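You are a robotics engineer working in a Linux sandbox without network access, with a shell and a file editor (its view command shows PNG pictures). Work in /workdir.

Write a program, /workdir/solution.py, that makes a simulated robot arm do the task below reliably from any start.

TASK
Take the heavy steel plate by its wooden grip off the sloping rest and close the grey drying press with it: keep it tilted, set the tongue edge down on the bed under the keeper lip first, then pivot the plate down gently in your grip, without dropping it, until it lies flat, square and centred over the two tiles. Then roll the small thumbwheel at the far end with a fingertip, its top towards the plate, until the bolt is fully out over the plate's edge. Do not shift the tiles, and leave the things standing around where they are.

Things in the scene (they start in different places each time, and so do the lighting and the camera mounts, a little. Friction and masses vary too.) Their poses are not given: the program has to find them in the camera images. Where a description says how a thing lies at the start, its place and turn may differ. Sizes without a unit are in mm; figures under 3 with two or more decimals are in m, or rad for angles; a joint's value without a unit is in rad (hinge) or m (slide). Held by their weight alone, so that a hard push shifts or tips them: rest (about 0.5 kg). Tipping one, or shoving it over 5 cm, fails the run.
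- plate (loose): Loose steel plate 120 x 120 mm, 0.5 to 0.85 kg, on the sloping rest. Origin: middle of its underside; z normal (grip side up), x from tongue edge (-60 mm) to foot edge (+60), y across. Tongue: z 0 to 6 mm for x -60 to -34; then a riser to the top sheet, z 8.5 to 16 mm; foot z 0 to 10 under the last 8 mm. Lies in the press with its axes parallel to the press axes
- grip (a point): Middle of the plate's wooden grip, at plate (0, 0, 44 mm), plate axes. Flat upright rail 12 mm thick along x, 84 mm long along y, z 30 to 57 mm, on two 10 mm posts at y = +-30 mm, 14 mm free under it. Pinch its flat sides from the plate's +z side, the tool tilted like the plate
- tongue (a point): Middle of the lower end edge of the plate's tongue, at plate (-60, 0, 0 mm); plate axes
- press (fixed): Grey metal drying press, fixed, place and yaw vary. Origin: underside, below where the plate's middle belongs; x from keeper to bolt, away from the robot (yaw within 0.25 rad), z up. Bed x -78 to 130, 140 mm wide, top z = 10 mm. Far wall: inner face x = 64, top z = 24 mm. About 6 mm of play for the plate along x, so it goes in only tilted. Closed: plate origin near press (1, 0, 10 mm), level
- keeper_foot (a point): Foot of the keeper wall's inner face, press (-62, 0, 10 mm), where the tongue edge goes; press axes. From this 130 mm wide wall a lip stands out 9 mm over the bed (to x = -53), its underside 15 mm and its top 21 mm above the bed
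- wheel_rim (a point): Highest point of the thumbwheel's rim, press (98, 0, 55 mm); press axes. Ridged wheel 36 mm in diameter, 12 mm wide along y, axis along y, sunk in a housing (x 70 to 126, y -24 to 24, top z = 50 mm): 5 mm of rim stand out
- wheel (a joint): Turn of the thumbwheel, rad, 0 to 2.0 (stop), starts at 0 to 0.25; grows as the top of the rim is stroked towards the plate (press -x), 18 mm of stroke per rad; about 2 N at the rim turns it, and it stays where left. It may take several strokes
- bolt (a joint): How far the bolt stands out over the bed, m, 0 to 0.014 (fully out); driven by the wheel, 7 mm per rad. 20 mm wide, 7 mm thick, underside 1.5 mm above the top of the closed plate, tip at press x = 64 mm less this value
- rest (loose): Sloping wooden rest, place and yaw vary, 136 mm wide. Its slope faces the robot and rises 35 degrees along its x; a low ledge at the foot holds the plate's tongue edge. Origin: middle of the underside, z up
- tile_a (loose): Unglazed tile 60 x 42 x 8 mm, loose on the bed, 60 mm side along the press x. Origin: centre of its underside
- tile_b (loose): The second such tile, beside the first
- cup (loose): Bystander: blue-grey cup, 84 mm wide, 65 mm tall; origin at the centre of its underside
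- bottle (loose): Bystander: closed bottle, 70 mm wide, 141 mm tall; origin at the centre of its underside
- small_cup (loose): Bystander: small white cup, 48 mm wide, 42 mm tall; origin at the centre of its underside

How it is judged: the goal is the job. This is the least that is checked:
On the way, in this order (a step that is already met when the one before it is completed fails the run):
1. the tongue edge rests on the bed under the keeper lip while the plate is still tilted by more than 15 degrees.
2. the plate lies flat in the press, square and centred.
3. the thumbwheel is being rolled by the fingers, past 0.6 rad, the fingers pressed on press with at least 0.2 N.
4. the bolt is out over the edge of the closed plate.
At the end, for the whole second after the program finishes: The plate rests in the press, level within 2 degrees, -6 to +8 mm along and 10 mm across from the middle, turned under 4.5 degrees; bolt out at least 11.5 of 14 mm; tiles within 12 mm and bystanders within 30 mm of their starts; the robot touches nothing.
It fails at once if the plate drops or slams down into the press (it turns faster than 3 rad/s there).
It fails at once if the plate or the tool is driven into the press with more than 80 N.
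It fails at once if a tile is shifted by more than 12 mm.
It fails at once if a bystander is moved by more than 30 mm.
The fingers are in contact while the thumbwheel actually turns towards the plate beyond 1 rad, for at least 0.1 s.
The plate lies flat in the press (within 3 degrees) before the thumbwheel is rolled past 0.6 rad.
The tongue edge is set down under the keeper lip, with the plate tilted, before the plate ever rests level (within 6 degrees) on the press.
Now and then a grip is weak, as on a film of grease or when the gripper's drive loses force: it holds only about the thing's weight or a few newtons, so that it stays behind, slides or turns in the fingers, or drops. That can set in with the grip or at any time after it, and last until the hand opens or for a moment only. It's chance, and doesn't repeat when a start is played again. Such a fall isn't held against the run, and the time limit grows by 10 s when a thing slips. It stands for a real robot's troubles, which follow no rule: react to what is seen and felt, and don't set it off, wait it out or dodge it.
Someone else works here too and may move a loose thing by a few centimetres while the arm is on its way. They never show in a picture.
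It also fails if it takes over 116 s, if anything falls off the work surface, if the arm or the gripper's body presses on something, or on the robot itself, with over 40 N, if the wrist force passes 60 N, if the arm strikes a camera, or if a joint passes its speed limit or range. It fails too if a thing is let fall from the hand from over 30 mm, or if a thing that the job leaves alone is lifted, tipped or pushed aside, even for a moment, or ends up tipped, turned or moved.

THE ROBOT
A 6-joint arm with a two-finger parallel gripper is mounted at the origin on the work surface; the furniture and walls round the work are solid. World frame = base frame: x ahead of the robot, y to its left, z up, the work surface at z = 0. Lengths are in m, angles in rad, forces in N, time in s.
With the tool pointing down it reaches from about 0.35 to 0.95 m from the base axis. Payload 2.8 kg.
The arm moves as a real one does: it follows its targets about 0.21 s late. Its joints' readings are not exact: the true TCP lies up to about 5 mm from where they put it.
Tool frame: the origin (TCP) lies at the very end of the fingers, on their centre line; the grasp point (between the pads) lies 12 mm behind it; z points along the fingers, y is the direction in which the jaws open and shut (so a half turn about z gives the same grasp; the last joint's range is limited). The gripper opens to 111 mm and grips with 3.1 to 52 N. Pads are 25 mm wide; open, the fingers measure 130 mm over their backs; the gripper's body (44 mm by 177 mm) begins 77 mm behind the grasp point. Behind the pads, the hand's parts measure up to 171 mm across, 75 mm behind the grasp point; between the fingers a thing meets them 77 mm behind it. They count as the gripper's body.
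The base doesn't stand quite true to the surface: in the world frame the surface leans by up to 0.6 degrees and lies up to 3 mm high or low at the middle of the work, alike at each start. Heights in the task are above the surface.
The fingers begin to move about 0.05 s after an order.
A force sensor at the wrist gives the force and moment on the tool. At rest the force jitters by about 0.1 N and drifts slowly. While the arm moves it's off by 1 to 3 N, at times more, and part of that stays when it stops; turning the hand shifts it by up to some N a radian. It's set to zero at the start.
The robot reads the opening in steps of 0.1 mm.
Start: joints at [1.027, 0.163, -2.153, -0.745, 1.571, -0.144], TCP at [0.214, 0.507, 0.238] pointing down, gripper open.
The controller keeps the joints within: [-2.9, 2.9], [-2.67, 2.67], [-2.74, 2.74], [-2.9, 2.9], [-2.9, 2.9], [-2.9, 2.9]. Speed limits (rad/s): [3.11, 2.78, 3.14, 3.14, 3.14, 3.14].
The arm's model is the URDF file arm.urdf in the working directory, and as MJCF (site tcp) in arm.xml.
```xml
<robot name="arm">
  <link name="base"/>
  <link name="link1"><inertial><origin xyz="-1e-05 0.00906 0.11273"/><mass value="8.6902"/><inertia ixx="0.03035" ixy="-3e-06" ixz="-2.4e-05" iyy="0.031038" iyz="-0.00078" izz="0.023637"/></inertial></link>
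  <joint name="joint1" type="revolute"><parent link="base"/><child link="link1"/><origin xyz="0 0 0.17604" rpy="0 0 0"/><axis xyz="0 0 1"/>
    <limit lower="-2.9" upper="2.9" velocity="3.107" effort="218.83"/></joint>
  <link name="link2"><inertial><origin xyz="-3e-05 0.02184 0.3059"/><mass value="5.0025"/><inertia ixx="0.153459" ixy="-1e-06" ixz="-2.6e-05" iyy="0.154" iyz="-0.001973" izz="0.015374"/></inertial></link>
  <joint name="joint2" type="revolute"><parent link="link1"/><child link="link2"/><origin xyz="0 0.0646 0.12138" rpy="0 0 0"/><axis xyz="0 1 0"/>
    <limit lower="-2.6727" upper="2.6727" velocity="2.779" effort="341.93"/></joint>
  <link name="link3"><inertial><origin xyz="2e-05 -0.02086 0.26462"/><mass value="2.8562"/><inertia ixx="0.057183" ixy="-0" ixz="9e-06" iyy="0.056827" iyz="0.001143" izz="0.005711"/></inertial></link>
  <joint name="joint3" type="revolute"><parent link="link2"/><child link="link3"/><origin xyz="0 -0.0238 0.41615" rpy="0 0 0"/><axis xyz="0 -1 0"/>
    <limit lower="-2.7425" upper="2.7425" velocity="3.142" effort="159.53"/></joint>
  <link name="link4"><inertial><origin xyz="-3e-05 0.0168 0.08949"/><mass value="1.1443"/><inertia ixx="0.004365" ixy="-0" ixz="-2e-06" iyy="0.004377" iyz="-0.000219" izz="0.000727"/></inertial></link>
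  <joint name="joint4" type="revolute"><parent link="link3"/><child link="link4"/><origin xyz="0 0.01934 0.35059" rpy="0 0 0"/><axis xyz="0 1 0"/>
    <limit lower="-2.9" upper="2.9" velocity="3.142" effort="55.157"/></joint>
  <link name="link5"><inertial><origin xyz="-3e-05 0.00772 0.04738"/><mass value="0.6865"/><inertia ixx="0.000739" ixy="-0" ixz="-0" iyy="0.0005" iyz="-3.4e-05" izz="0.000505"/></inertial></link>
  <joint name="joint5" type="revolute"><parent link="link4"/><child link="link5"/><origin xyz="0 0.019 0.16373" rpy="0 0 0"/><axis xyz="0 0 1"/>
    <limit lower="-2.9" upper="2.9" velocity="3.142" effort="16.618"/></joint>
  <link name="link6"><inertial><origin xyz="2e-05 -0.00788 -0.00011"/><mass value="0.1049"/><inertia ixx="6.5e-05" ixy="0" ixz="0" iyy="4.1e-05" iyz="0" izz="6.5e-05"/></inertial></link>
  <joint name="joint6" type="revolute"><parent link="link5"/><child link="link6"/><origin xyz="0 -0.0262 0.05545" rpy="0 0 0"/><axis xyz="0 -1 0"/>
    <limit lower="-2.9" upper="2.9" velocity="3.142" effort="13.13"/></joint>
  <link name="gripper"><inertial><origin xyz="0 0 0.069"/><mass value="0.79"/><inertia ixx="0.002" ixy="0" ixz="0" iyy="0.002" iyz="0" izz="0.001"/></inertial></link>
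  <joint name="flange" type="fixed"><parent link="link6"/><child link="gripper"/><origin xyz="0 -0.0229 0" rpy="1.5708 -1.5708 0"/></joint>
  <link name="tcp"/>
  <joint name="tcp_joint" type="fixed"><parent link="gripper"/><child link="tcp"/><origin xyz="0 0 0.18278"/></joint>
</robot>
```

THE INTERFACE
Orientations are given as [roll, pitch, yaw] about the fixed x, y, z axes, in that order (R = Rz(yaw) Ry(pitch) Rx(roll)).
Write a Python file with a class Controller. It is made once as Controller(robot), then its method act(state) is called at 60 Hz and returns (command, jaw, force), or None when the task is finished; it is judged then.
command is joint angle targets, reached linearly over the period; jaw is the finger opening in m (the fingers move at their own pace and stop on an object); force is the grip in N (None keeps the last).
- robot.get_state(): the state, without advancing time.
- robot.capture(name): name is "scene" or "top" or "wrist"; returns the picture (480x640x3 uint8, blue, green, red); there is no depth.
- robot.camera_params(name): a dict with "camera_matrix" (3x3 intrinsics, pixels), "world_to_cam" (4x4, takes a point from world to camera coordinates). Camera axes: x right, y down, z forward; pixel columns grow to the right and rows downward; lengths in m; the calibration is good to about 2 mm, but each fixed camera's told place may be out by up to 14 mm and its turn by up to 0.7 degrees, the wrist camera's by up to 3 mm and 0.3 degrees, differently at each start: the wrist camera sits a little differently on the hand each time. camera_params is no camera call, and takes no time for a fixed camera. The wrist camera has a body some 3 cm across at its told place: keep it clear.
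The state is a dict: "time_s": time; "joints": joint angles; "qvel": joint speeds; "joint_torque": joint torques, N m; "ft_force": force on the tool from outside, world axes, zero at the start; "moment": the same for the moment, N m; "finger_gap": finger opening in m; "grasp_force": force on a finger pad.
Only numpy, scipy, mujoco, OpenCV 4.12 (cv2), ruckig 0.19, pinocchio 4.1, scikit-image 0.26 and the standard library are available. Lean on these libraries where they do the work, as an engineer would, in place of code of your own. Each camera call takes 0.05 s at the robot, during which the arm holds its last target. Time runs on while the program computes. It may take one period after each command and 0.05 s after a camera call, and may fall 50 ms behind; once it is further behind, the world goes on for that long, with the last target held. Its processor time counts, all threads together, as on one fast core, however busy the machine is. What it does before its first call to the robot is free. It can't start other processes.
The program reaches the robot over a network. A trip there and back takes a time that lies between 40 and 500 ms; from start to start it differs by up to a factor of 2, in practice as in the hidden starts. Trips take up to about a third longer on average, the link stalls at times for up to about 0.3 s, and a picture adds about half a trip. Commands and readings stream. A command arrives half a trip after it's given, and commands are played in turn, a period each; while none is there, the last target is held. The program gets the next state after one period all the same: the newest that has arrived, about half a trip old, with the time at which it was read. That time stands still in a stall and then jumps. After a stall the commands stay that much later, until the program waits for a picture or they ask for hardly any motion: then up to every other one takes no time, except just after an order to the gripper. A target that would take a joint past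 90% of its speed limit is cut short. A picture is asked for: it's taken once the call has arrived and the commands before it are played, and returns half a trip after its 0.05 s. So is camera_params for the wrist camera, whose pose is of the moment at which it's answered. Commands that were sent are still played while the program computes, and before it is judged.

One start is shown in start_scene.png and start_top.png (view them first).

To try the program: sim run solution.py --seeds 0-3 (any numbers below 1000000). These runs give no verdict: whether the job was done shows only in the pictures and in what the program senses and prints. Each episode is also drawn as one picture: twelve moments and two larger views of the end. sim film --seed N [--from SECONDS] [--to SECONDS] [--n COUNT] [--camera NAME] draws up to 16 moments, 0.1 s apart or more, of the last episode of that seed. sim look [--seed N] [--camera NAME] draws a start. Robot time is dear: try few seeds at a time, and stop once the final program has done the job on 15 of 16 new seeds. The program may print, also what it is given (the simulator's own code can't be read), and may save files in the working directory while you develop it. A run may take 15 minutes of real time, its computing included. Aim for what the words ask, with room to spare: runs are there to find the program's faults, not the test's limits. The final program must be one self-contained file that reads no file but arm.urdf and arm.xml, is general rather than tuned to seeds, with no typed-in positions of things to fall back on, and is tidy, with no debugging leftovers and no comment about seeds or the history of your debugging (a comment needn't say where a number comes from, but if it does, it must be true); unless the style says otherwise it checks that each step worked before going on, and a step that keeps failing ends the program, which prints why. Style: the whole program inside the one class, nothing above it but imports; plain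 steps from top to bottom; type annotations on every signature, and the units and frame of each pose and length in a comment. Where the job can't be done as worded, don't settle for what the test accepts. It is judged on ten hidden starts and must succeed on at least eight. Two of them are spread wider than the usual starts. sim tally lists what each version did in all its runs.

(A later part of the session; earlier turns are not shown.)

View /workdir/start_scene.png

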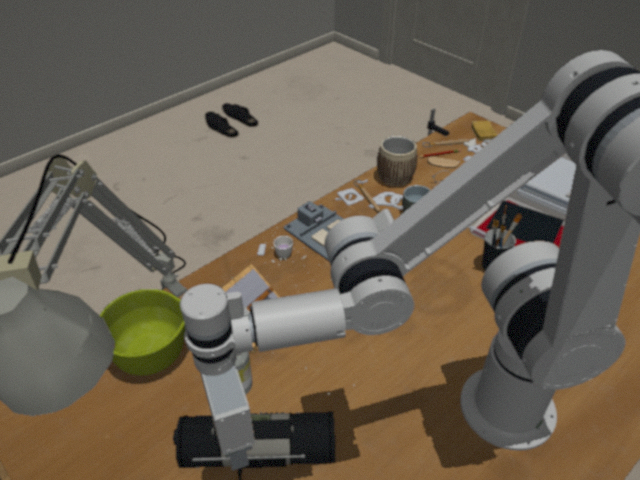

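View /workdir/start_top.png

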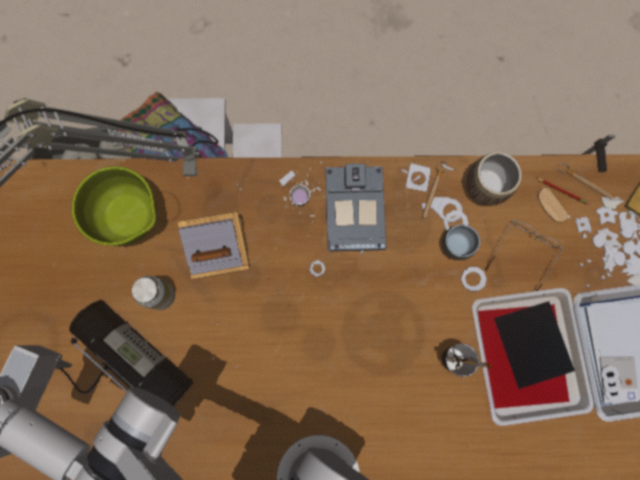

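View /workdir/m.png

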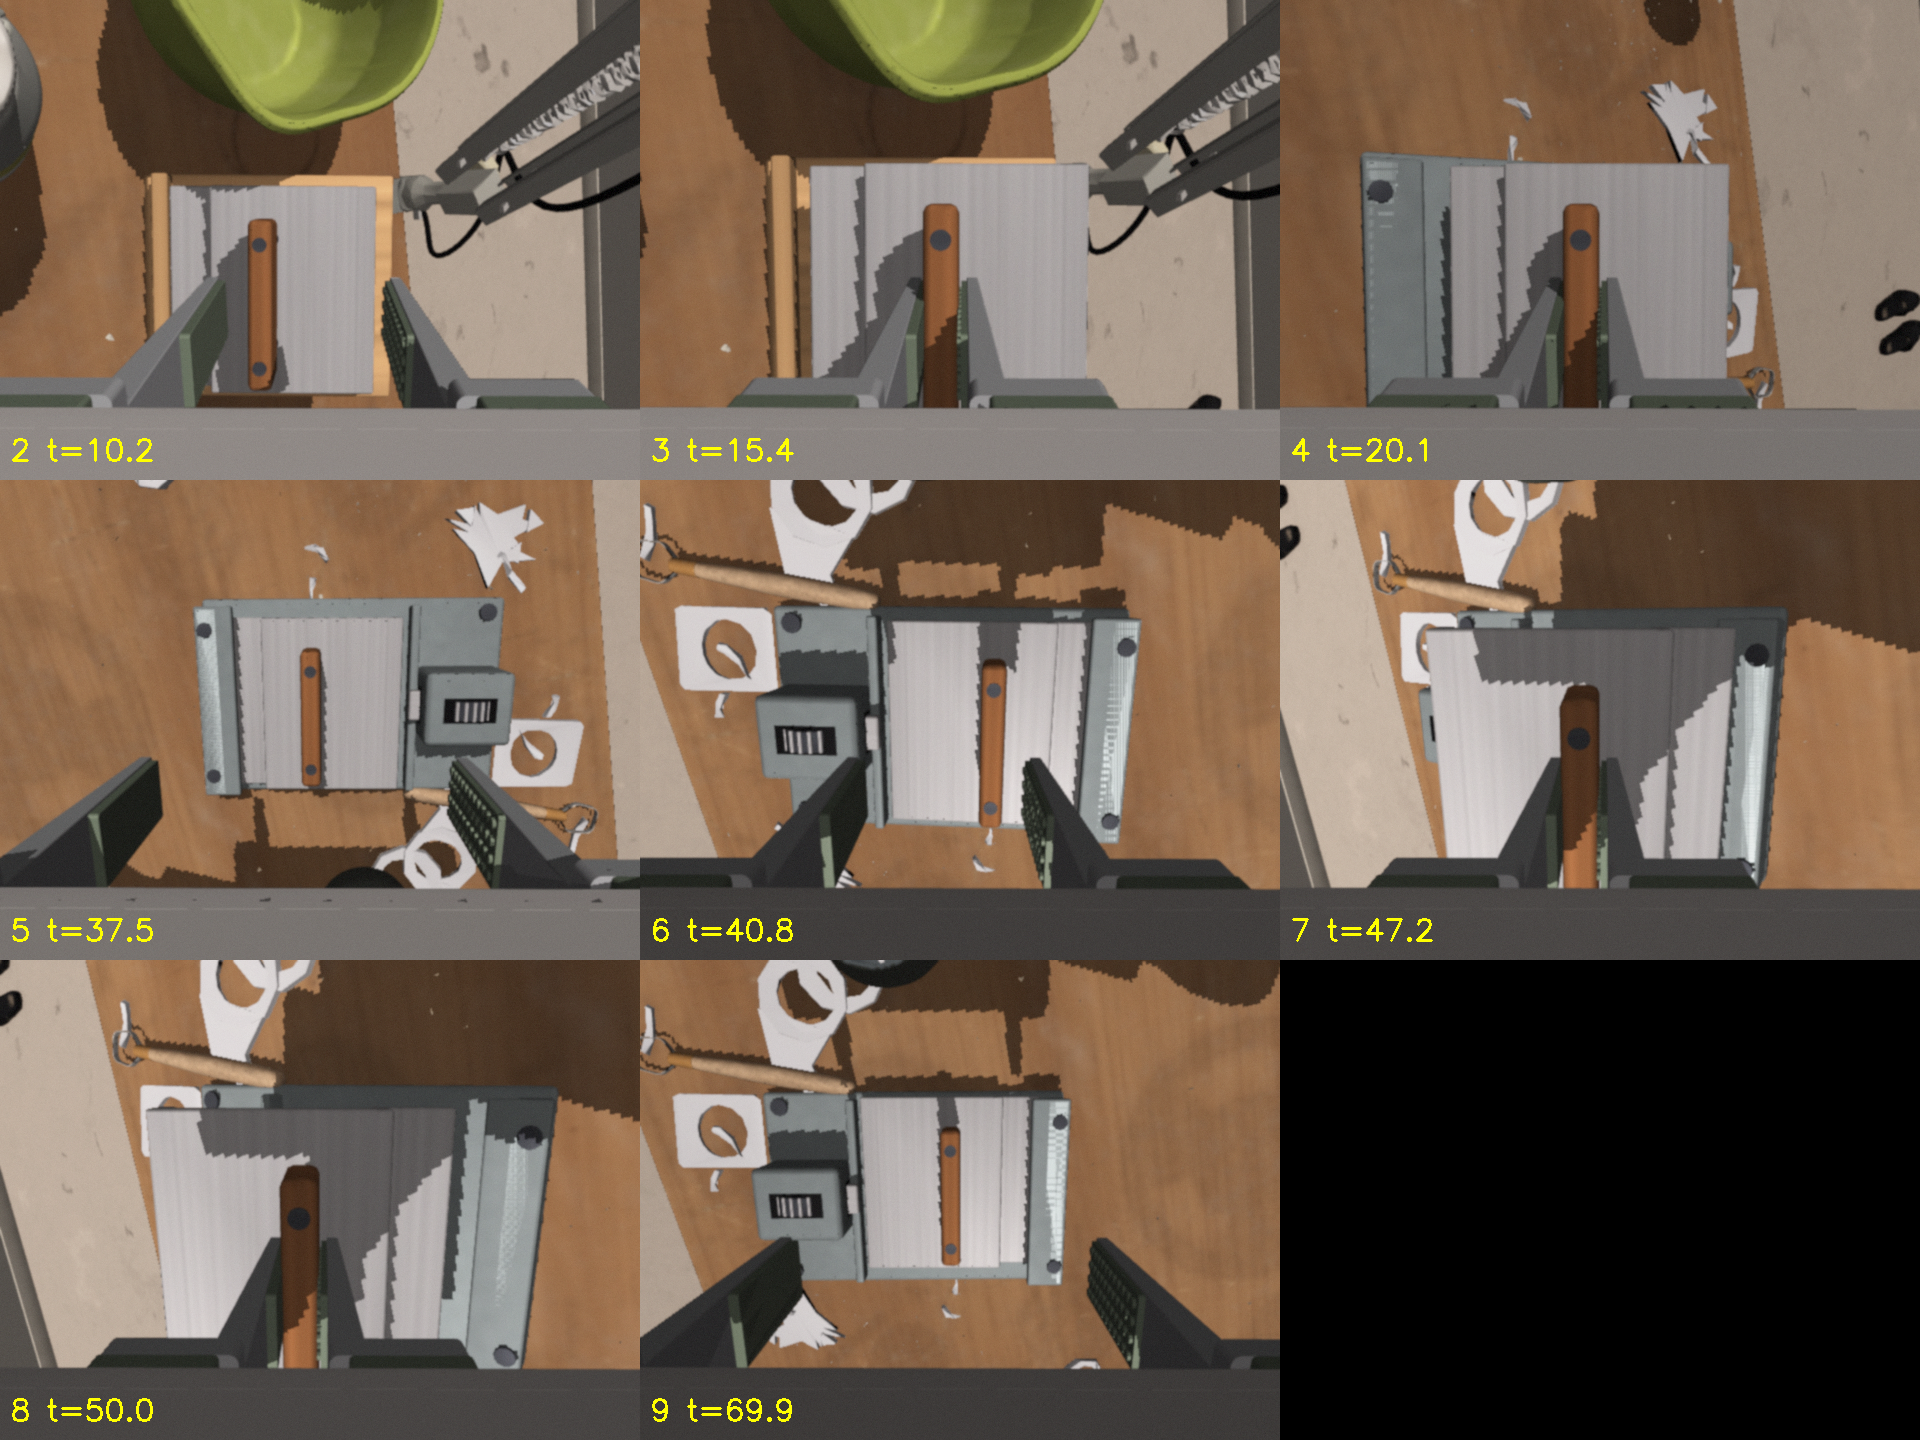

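```bash
cd /workdir; cat > jt.py <<'E'
import pickle,sys,numpy as np
np.set_printoptions(precision=1,suppress=True,linewidth=190)
D=pickle.load(open(f'd/r_{sys.argv[1]}.pkl','rb'));L=D['L'];lag=int(sys.argv[5])
I=np.where((L[:,0]>float(sys.argv[2]))&(L[:,0]<float(sys.argv[3])))[0][::int(sys.argv[4])]
for i in I: print('%.2f'%L[i,0],'cmd',(L[i-lag,1:7]-L[I[0],1:7])*1e3,'err',(L[i-lag,1:7]-L[i,7:13])*1e3,L[i,13:16])
E
python jt.py 554_-180 22.5 35.5 15 45; echo; python jt.py 446_288 19.5 33 15 36
```

```text
22.52 cmd [  7.  -15.9  18.7  31.9  -2.8   7. ] err [ 0.4  0.   0.9  1.2 -0.   0.4] [-0.  -0.2 -6.9]
22.77 cmd [  4.9 -11.   12.8  22.   -1.9   4.8] err [ 0.4 -0.4 -4.9  1.7 -0.1  0.4] [ 0.4 -0.9 -6.4]
23.02 cmd [ 2.4 -5.4  6.2 10.7 -0.9  2.3] err [ 0.2 -0.4 -1.5  0.9 -0.   0.2] [-0.2  0.2 -6.4]
23.27 cmd [0. 0. 0. 0. 0. 0.] err [-0.2  0.4 -1.4 -1.4 -0.1 -0.3] [-0.1  0.  -6.8]
23.51 cmd [-0.1  1.9  0.5 -1.4  0.  -0.1] err [-0.  -0.1 -0.3 -0.  -0.  -0.1] [-0.4 -0.  -6.5]
23.77 cmd [-0.   4.6  1.4 -3.2  0.  -0. ] err [-0.  -0.4  0.5  0.2 -0.   0. ] [ 0.   0.1 -6.5]
24.01 cmd [-0.   7.2  2.3 -4.9  0.  -0. ] err [-0.  -0.2  1.5  0.1 -0.   0. ] [-0.2  0.  -6.7]
24.24 cmd [-0.   9.9  3.3 -6.6  0.  -0. ] err [-0.   0.1  2.4 -0.  -0.   0. ] [-0.   0.1 -6.5]
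24.52 cmd [-0.  12.5  4.2 -8.3  0.  -0. ] err [ 0.  -0.   3.1  0.8 -0.1  0. ] [-0.5  0.2 -4.4]
24.77 cmd [ -0.   15.1   5.1 -10.    0.   -0. ] err [ 0.   0.2  0.6  1.  -0.6 -0. ] [-1.2  0.3 -0.3]
25.01 cmd [ -0.   17.8   6.1 -11.7   0.   -0. ] err [ 0.   0.6  0.1  1.5 -1.2 -0. ] [-0.9  0.8  5. ]
25.27 cmd [ -0.   20.4   7.  -13.4   0.   -0. ] err [-0.   1.6  0.   1.6 -1.6 -0. ] [0.1 0.8 7.8]
25.52 cmd [ -0.5  13.1   2.8 -10.1   0.2  -0.5] err [-0.4 -5.6 -4.2  4.8 -1.5 -0.5] [-0.   0.6  7.3]
25.77 cmd [ -1.2  13.9   0.8 -12.6   0.5  -1.2] err [-1.2 -4.9 -6.2  2.3 -1.2 -0.6] [-0.   0.9  7.5]
26.02 cmd [ -1.9  14.6  -1.2 -15.2   0.7  -1.8] err [-0.2 -4.2 -7.7  0.7 -1.9 -0.5] [0.9 1.1 4. ]
26.27 cmd [ -2.5  15.4  -3.3 -17.7   1.   -2.5] err [ 0.2 -3.4 -3.5  1.8 -1.6 -0.3] [ 1.9 -0.8  5.7]
26.52 cmd [ -3.2  16.2  -5.3 -20.3   1.3  -3.2] err [ 0.1 -2.6 -2.1  1.1 -1.3 -0.1] [ 2.1 -1.   5.2]
26.77 cmd [ -3.9  17.   -7.3 -22.8   1.6  -3.9] err [ 0.1 -1.8 -0.8  0.3 -1.   0. ] [ 1.9 -1.1  5. ]
27.00 cmd [ -4.6  17.8  -9.3 -25.4   1.8  -4.6] err [-0.1 -1.  -0.6 -0.3 -0.8  0.5] [ 4.5 -1.   2.1]
27.27 cmd [ -5.3  18.6 -11.4 -27.9   2.1  -5.3] err [-0.3 -0.2 -0.7 -0.5 -0.7  0.4] [ 8.1 -0.9 -1.3]
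27.52 cmd [ -6.   19.4 -13.4 -30.5   2.4  -5.9] err [-0.5  0.6 -1.1 -1.  -0.4  0.4] [10.6 -1.2 -3.7]
27.75 cmd [ -6.7  20.2 -15.4 -33.1   2.7  -6.6] err [-0.6  1.4 -1.5 -1.  -0.2  0.4] [11.5 -0.5 -3.1]
28.02 cmd [ -4.5  18.1  -9.  -25.4   1.8  -4.5] err [ 1.5 -0.7  4.9  6.8 -1.   2.5] [11.6 -0.6 -3.1]
28.27 cmd [ -3.5  17.9  -5.6 -22.2   1.4  -3.5] err [ 2.6 -0.9  8.3  9.9 -1.4  3.5] [11.5 -0.9 -3.1]
28.52 cmd [ -3.5  17.9  -5.6 -22.2   1.4  -3.5] err [ 2.6 -0.9  8.3 10.1 -1.4  3.5] [ 9.6 -1.6  1.3]
28.77 cmd [ -3.5  18.2  -5.5 -22.3   1.4  -3.5] err [ 2.6 -0.6  8.4 10.  -1.4  3.5] [ 9.5 -1.4  1.6]
29.02 cmd [-2.  10.9 -4.7 -8.4 -1.6 -3.1] err [ 4.1 -1.2  8.  10.  -4.5  3.9] [9.2 1.4 1.2]
29.27 cmd [  2.3 -10.3  -2.2  32.2 -10.3  -2.1] err [ 8.3 -2.8  8.  13.4 -5.8  4.2] [10.4  1.5  1.7]
29.52 cmd [  9.2 -44.5   3.5 100.2 -24.4  -0. ] err [ 9.7 -5.7  8.4 19.6 -6.8  4.5] [10.3  1.   2.5]
29.77 cmd [ 17.7 -85.8  13.1 186.7 -41.7   3. ] err [ 9.9 -5.6  8.6 20.6 -6.5  4.6] [9.6 0.7 1.8]
30.00 cmd [  26.1 -125.1   25.5  274.2  -58.7    6.5] err [10.7 -9.3 10.2 30.2 -8.2  5. ] [ 9.6 -0.1  2.5]
30.26 cmd [  34.1 -161.7   40.5  361.6  -75.2   10.4] err [10.5 -7.5 10.1 27.6 -7.4  5. ] [9.9 0.  2.7]
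30.52 cmd [  41.8 -195.3   57.9  448.5  -91.2   14.7] err [10.2 -5.7  9.9 24.8 -6.8  4.9] [ 9.6 -0.   3.6]
30.77 cmd [  49.3 -225.7   77.4  534.4 -106.7   19.3] err [10.2 -5.2 10.1 24.9 -6.6  4.9] [ 9.8 -0.3  4. ]
31.02 cmd [  56.5 -252.9   99.   619.3 -121.8   24.3] err [10.1 -4.6 10.4 24.9 -6.5  4.9] [ 9.6 -0.5  4.3]
31.27 cmd [  63.4 -276.7  122.6  702.7 -136.3   29.5] err [10.1 -4.1 10.7 24.8 -6.4  4.9] [9.7 0.  4.5]
31.52 cmd [  70.1 -297.1  147.8  784.7 -150.4   35. ] err [ 9.8 -2.9 10.1 21.8 -5.8  4.6] [9.4 0.3 4.7]
31.77 cmd [  76.5 -314.3  174.7  865.2 -164.1   40.8] err [10.  -3.  11.2 24.4 -6.2  4.8] [ 9.4 -0.2  4.6]
32.01 cmd [  82.6 -328.3  203.   944.  -177.2   46.8] err [10.1 -2.9 12.5 27.  -6.5  5. ] [9.2 0.3 4.3]
32.27 cmd [  87.7 -338.   228.6 1010.9 -188.3   52.1] err [ 9.9 -1.9 11.6 23.5 -5.8  4.8] [ 9.4 -0.1  4. ]
32.48 cmd [  90.9 -343.   245.6 1053.4 -195.2   55.6] err [10.  -1.9 12.9 26.1 -6.2  5.1] [9.  0.  4.1]
32.77 cmd [  92.2 -345.   253.2 1071.8 -198.2   57.2] err [ 9.4  0.7 10.  16.9 -4.1  4.2] [-3.   2.9 19.5]
33.02 cmd [  92.3 -345.1  253.7 1073.  -198.4   57.3] err [ 9.3  1.2  8.8 13.8 -3.5  3.8] [-4.5  3.3 21.6]
33.27 cmd [  92.3 -345.1  253.7 1073.  -198.4   57.3] err [ 9.3  1.3  8.5 13.2 -3.5  3.8] [-4.6  3.2 21.9]
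33.52 cmd [  92.3 -345.1  253.7 1073.  -198.4   57.3] err [ 9.3  1.3  8.5 13.2 -3.5  3.8] [-4.5  3.3 22.2]
33.77 cmd [  92.3 -345.1  253.7 1073.  -198.4   57.3] err [ 9.3  1.3  8.5 13.2 -3.5  3.7] [-4.5  3.2 22.5]
34.02 cmd [  92.3 -345.1  253.7 1073.  -198.4   57.3] err [ 9.3  1.3  8.5 13.2 -3.5  3.8] [-4.6  3.1 22.3]
34.27 cmd [  92.3 -345.1  253.7 1073.  -198.4   57.3] err [ 9.2  1.3  8.5 13.1 -3.5  3.8] [-4.7  3.4 22. ]
34.47 cmd [  92.3 -346.8  253.6 1074.7 -198.4   57.3] err [ 9.3 -0.   8.2 11.1 -1.4  3.8] [-0.3  0.3 -0.7]
34.77 cmd [  92.3 -346.8  253.6 1074.7 -198.4   57.3] err [ 3.1  0.   3.2  2.8 -0.5  1.1] [ 0.   0.  -0.1]
35.02 cmd [  92.3 -346.8  253.6 1074.7 -198.4   57.3] err [ 0.3 -0.1  0.9  0.8 -0.5  0.4] [-0.5 -0.1 -0.2]
35.27 cmd [  92.3 -346.8  253.6 1074.7 -198.4   57.3] err [ 0.  -0.   0.2  0.1  0.3  0.1] [-0.  -0.1 -0.1]

19.52 cmd [-10.5  -5.5  10.3  10.1   2.4 -11.7] err [-1.3 -0.  -0.6  1.2  0.  -1.6] [-2.6  2.9 -9.2]
19.77 cmd [-6.1 -3.2  6.   5.9  1.4 -6.9] err [-1.1 -0.4 -4.5  1.2  0.1 -1.2] [-2.4  2.9 -9.5]
20.02 cmd [-1.8 -0.9  1.7  1.7  0.4 -2. ] err [-1.  -0.5 -0.6  0.7  0.2 -0.9] [-2.8  3.2 -9.4]
20.27 cmd [ 0.7  0.6 -0.6 -0.8 -0.1  0.8] err [ 0.1 -0.7 -0.8  0.5 -0.3  0.3] [-2.6  3.4 -9.5]
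20.52 cmd [ 0.7  3.3  0.  -2.9 -0.2  0.8] err [ 0.  -0.6 -0.1  0.5  0.5  0. ] [-2.8  3.2 -9.4]
20.77 cmd [ 0.7  6.   0.6 -5.  -0.2  0.8] err [-0.  -0.5  0.5  0.4  0.4 -0. ] [-2.6  2.9 -9. ]
21.02 cmd [ 0.7  8.8  1.3 -7.1 -0.2  0.8] err [-0.  -0.7  1.1  0.5  0.4  0. ] [-2.6  3.  -9.3]
21.26 cmd [ 0.7 11.5  1.9 -9.2 -0.2  0.8] err [ 0.  -0.2  1.7  1.3  0.6  0. ] [-2.4  2.4 -5.2]
21.52 cmd [  0.7  14.2   2.5 -11.3  -0.2   0.8] err [ 0.   0.1  2.3  3.   1.3 -0. ] [-1.8  3.4  4.2]
21.77 cmd [  0.7  17.    3.2 -13.4  -0.2   0.8] err [0.  1.8 2.9 2.6 1.7 0.1] [-2.   4.2  7.6]
22.02 cmd [ 1.4 10.4  0.8 -8.8 -0.3  1.6] err [ 0.4 -4.7  0.6  7.1  1.9  0.1] [-2.2  3.1  6.7]
22.27 cmd [ 2.6 10.2 -0.5 -9.2 -0.6  2.9] err [ 0.2 -5.  -0.7  6.6  2.9  0.1] [-1.1  0.7  5.1]
22.52 cmd [ 3.8 10.  -1.8 -9.7 -0.8  4.2] err [ 0.2 -5.2 -2.1  6.2  2.7  0.2] [-1.4  0.6  5.6]
22.77 cmd [  4.9   9.7  -3.1 -10.1  -1.1   5.5] err [ 0.1 -5.4 -3.3  5.7  2.8  0.2] [-1.3  1.   4.8]
23.02 cmd [  6.1   9.5  -4.4 -10.6  -1.3   6.9] err [ 0.2 -5.6 -4.6  5.3  2.6  0.3] [-1.2  1.3  4.9]
23.27 cmd [  7.3   9.3  -5.7 -11.   -1.6   8.2] err [ 0.  -5.8 -5.4  4.9  2.8 -0.1] [0.2 3.1 7.2]
23.52 cmd [  8.5   9.   -7.  -11.4  -1.9   9.5] err [ 0.  -6.1 -5.8  4.6  3.5 -0.1] [ 1.3  2.7 10.5]
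23.77 cmd [  9.7   8.8  -8.3 -11.9  -2.1  10.8] err [ 0.1 -6.2 -6.2  4.3  4.4 -0.1] [ 1.8  2.8 13.4]
24.02 cmd [ 10.9   8.6  -9.6 -12.3  -2.4  12.2] err [ 0.1 -6.5 -6.1  4.8  4.5 -0.1] [ 1.6  2.6 13. ]
24.27 cmd [ 12.1   8.4 -11.  -12.7  -2.6  13.5] err [ 0.2 -6.7 -6.2  5.1  4.6 -0.1] [ 1.6  2.6 13.9]
24.52 cmd [ 13.3   8.1 -12.3 -13.1  -2.9  14.9] err [ 0.1 -6.7 -6.2  5.2  4.8 -0.2] [ 1.5  2.4 11.6]
24.76 cmd [ 14.5   7.9 -13.5 -13.5  -3.1  16.2] err [ 0.4 -6.3 -6.3  4.8  4.7  0. ] [4.7 1.8 9.8]
25.02 cmd [ 15.7   7.7 -14.8 -13.9  -3.4  17.6] err [ 0.7 -6.3 -7.   4.4  5.7 -0.2] [8.4 2.2 7.9]
25.27 cmd [ 16.9   7.4 -16.1 -14.3  -3.7  18.9] err [ 1.5 -6.4 -8.1  4.   5.8  0.7] [9.6 2.2 7.3]
25.52 cmd [  8.8  10.1  -7.1 -12.4  -1.9   9.9] err [-6.5 -3.7  0.9  5.9  7.4 -4.5] [10.   3.6  6. ]
25.77 cmd [  8.3  10.6  -6.4 -12.5  -1.8   9.2] err [-7.1 -3.2  1.6  5.8  7.5 -4.4] [10.3  3.9  6.1]
26.02 cmd [  8.3  10.6  -6.4 -12.5  -1.8   9.2] err [-7.  -3.2  1.6  5.8  7.6 -4.1] [10.1  2.9  5.5]
26.26 cmd [  7.9  10.4  -6.2 -11.5  -1.1   9. ] err [-7.4 -3.4  1.8  6.8  8.4 -3.5] [10.4  3.1  5.7]
26.52 cmd [ 3.7  2.2 -4.6  3.9  7.6  6.2] err [-6.6 -3.4  1.3  6.3  6.9 -2.6] [7.7 0.6 6.3]
26.77 cmd [ -5.4 -15.3  -0.9  37.7  26.2  -0.1] err [-5.7 -1.8  0.7  3.2  5.4 -1.9] [ 7.  -0.1  7.9]
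27.02 cmd [-19.1 -41.    6.1  89.8  54.3 -10. ] err [-5.5 -1.4  0.2  2.1  5.  -1.6] [ 6.6 -0.1  8. ]
27.26 cmd [-34.4 -68.6  15.5 149.3  85.5 -21.5] err [-6.2 -2.7  0.3  4.9  6.5 -2. ] [ 6.1 -0.8  8.4]
27.52 cmd [-49.4 -94.3  26.5 209.3 115.9 -33.4] err [-5.7 -2.2 -0.4  3.   5.8 -1.5] [ 6.6 -1.   8.8]
27.77 cmd [ -64.1 -118.    39.1  269.5  145.7  -45.7] err [-5.2 -1.8 -1.2  1.   4.9 -1.1] [ 6.9 -0.9  8.8]
28.02 cmd [ -78.4 -139.8   53.1  329.8  174.7  -58.2] err [-5.7 -2.9 -1.2  3.1  6.1 -1.4] [ 7.6 -1.   8.7]
28.27 cmd [ -92.4 -159.5   68.5  390.1  203.   -71.1] err [-5.7 -3.3 -1.5  3.1  6.2 -1.4] [ 8.  -1.4  8.2]
28.52 cmd [-106.  -177.1   85.3  450.2  230.5  -84.2] err [-5.8 -3.7 -1.8  3.1  6.3 -1.3] [ 8.9 -1.6  8. ]
28.77 cmd [-119.2 -192.5  103.3  510.1  257.3  -97.6] err [-5.7 -4.1 -2.1  3.2  6.4 -1.2] [ 9.3 -1.4  7.8]
29.02 cmd [-132.1 -205.9  122.5  569.6  283.3 -111.2] err [-5.3 -4.1 -3.1  1.3  5.7 -0.7] [ 9.7 -1.3  6.9]
29.27 cmd [-144.5 -217.1  142.8  628.8  308.6 -125. ] err [-5.8 -5.  -2.6  3.3  6.6 -1.1] [ 9.5 -1.9  6.2]
29.52 cmd [-156.4 -226.1  163.9  686.8  332.8 -138.8] err [-6.1 -5.4 -2.3  4.5  7.  -1.5] [ 9.6 -1.5  5.7]
29.76 cmd [-165.3 -231.7  180.9  731.5  351.1 -149.7] err [-7.3 -6.3  0.2 11.2  9.8 -3.1] [ 9.5 -1.7  5.5]
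30.02 cmd [-170.4 -234.5  191.3  757.9  361.8 -156.2] err [-8.6 -4.9  2.1 14.6  9.6 -3.7] [-4.9 -2.8 26.3]
30.27 cmd [-172.1 -235.3  194.6  766.2  365.1 -158.2] err [-9.3 -4.6  2.7 16.3  9.9 -3.9] [-6.5 -2.4 29.6]
30.52 cmd [-172.1 -235.3  194.6  766.2  365.1 -158.2] err [-9.2 -4.5  2.4 15.5  9.6 -3.7] [-6.8 -2.6 30.1]
30.76 cmd [-172.1 -235.3  194.6  766.2  365.1 -158.2] err [-9.2 -4.4  2.4 15.4  9.6 -3.7] [-6.7 -2.6 30.3]
31.02 cmd [-172.1 -235.3  194.6  766.2  365.1 -158.2] err [-9.2 -4.4  2.4 15.4  9.6 -3.7] [-7.1 -2.4 30.1]
31.27 cmd [-172.1 -235.3  194.6  766.2  365.1 -158.2] err [-9.2 -4.4  2.4 15.4  9.6 -3.7] [-6.8 -2.9 30.4]
31.52 cmd [-172.1 -235.3  194.6  766.2  365.1 -158.2] err [-9.2 -4.4  2.4 15.4  9.6 -3.7] [-6.8 -2.6 30.9]
31.77 cmd [-172.1 -235.3  194.6  766.2  365.1 -158.2] err [-9.3 -4.4  2.4 15.5  9.5 -3.7] [-5.8 -1.9 31.1]
32.01 cmd [-172.1 -236.   194.6  766.9  365.1 -158.2] err [-8.2 -5.4  2.5  6.9  3.  -2.4] [-2.6  3.  -0.1]
32.27 cmd [-172.1 -236.   194.6  766.9  365.1 -158.2] err [-1.6 -1.9  2.1  2.   1.  -0.8] [-2.7  2.9  0.2]
32.50 cmd [-172.1 -236.   194.6  766.9  365.1 -158.2] err [-0.2 -0.1  0.3  0.6  0.4 -0.3] [-2.5  3.1 -0.2]
32.77 cmd [-172.6 -240.6  195.6  772.4  365.  -158.8] err [  1.5  11.   -2.7 -16.3   0.2   1.5] [-3.   3.3 -0.2]
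```

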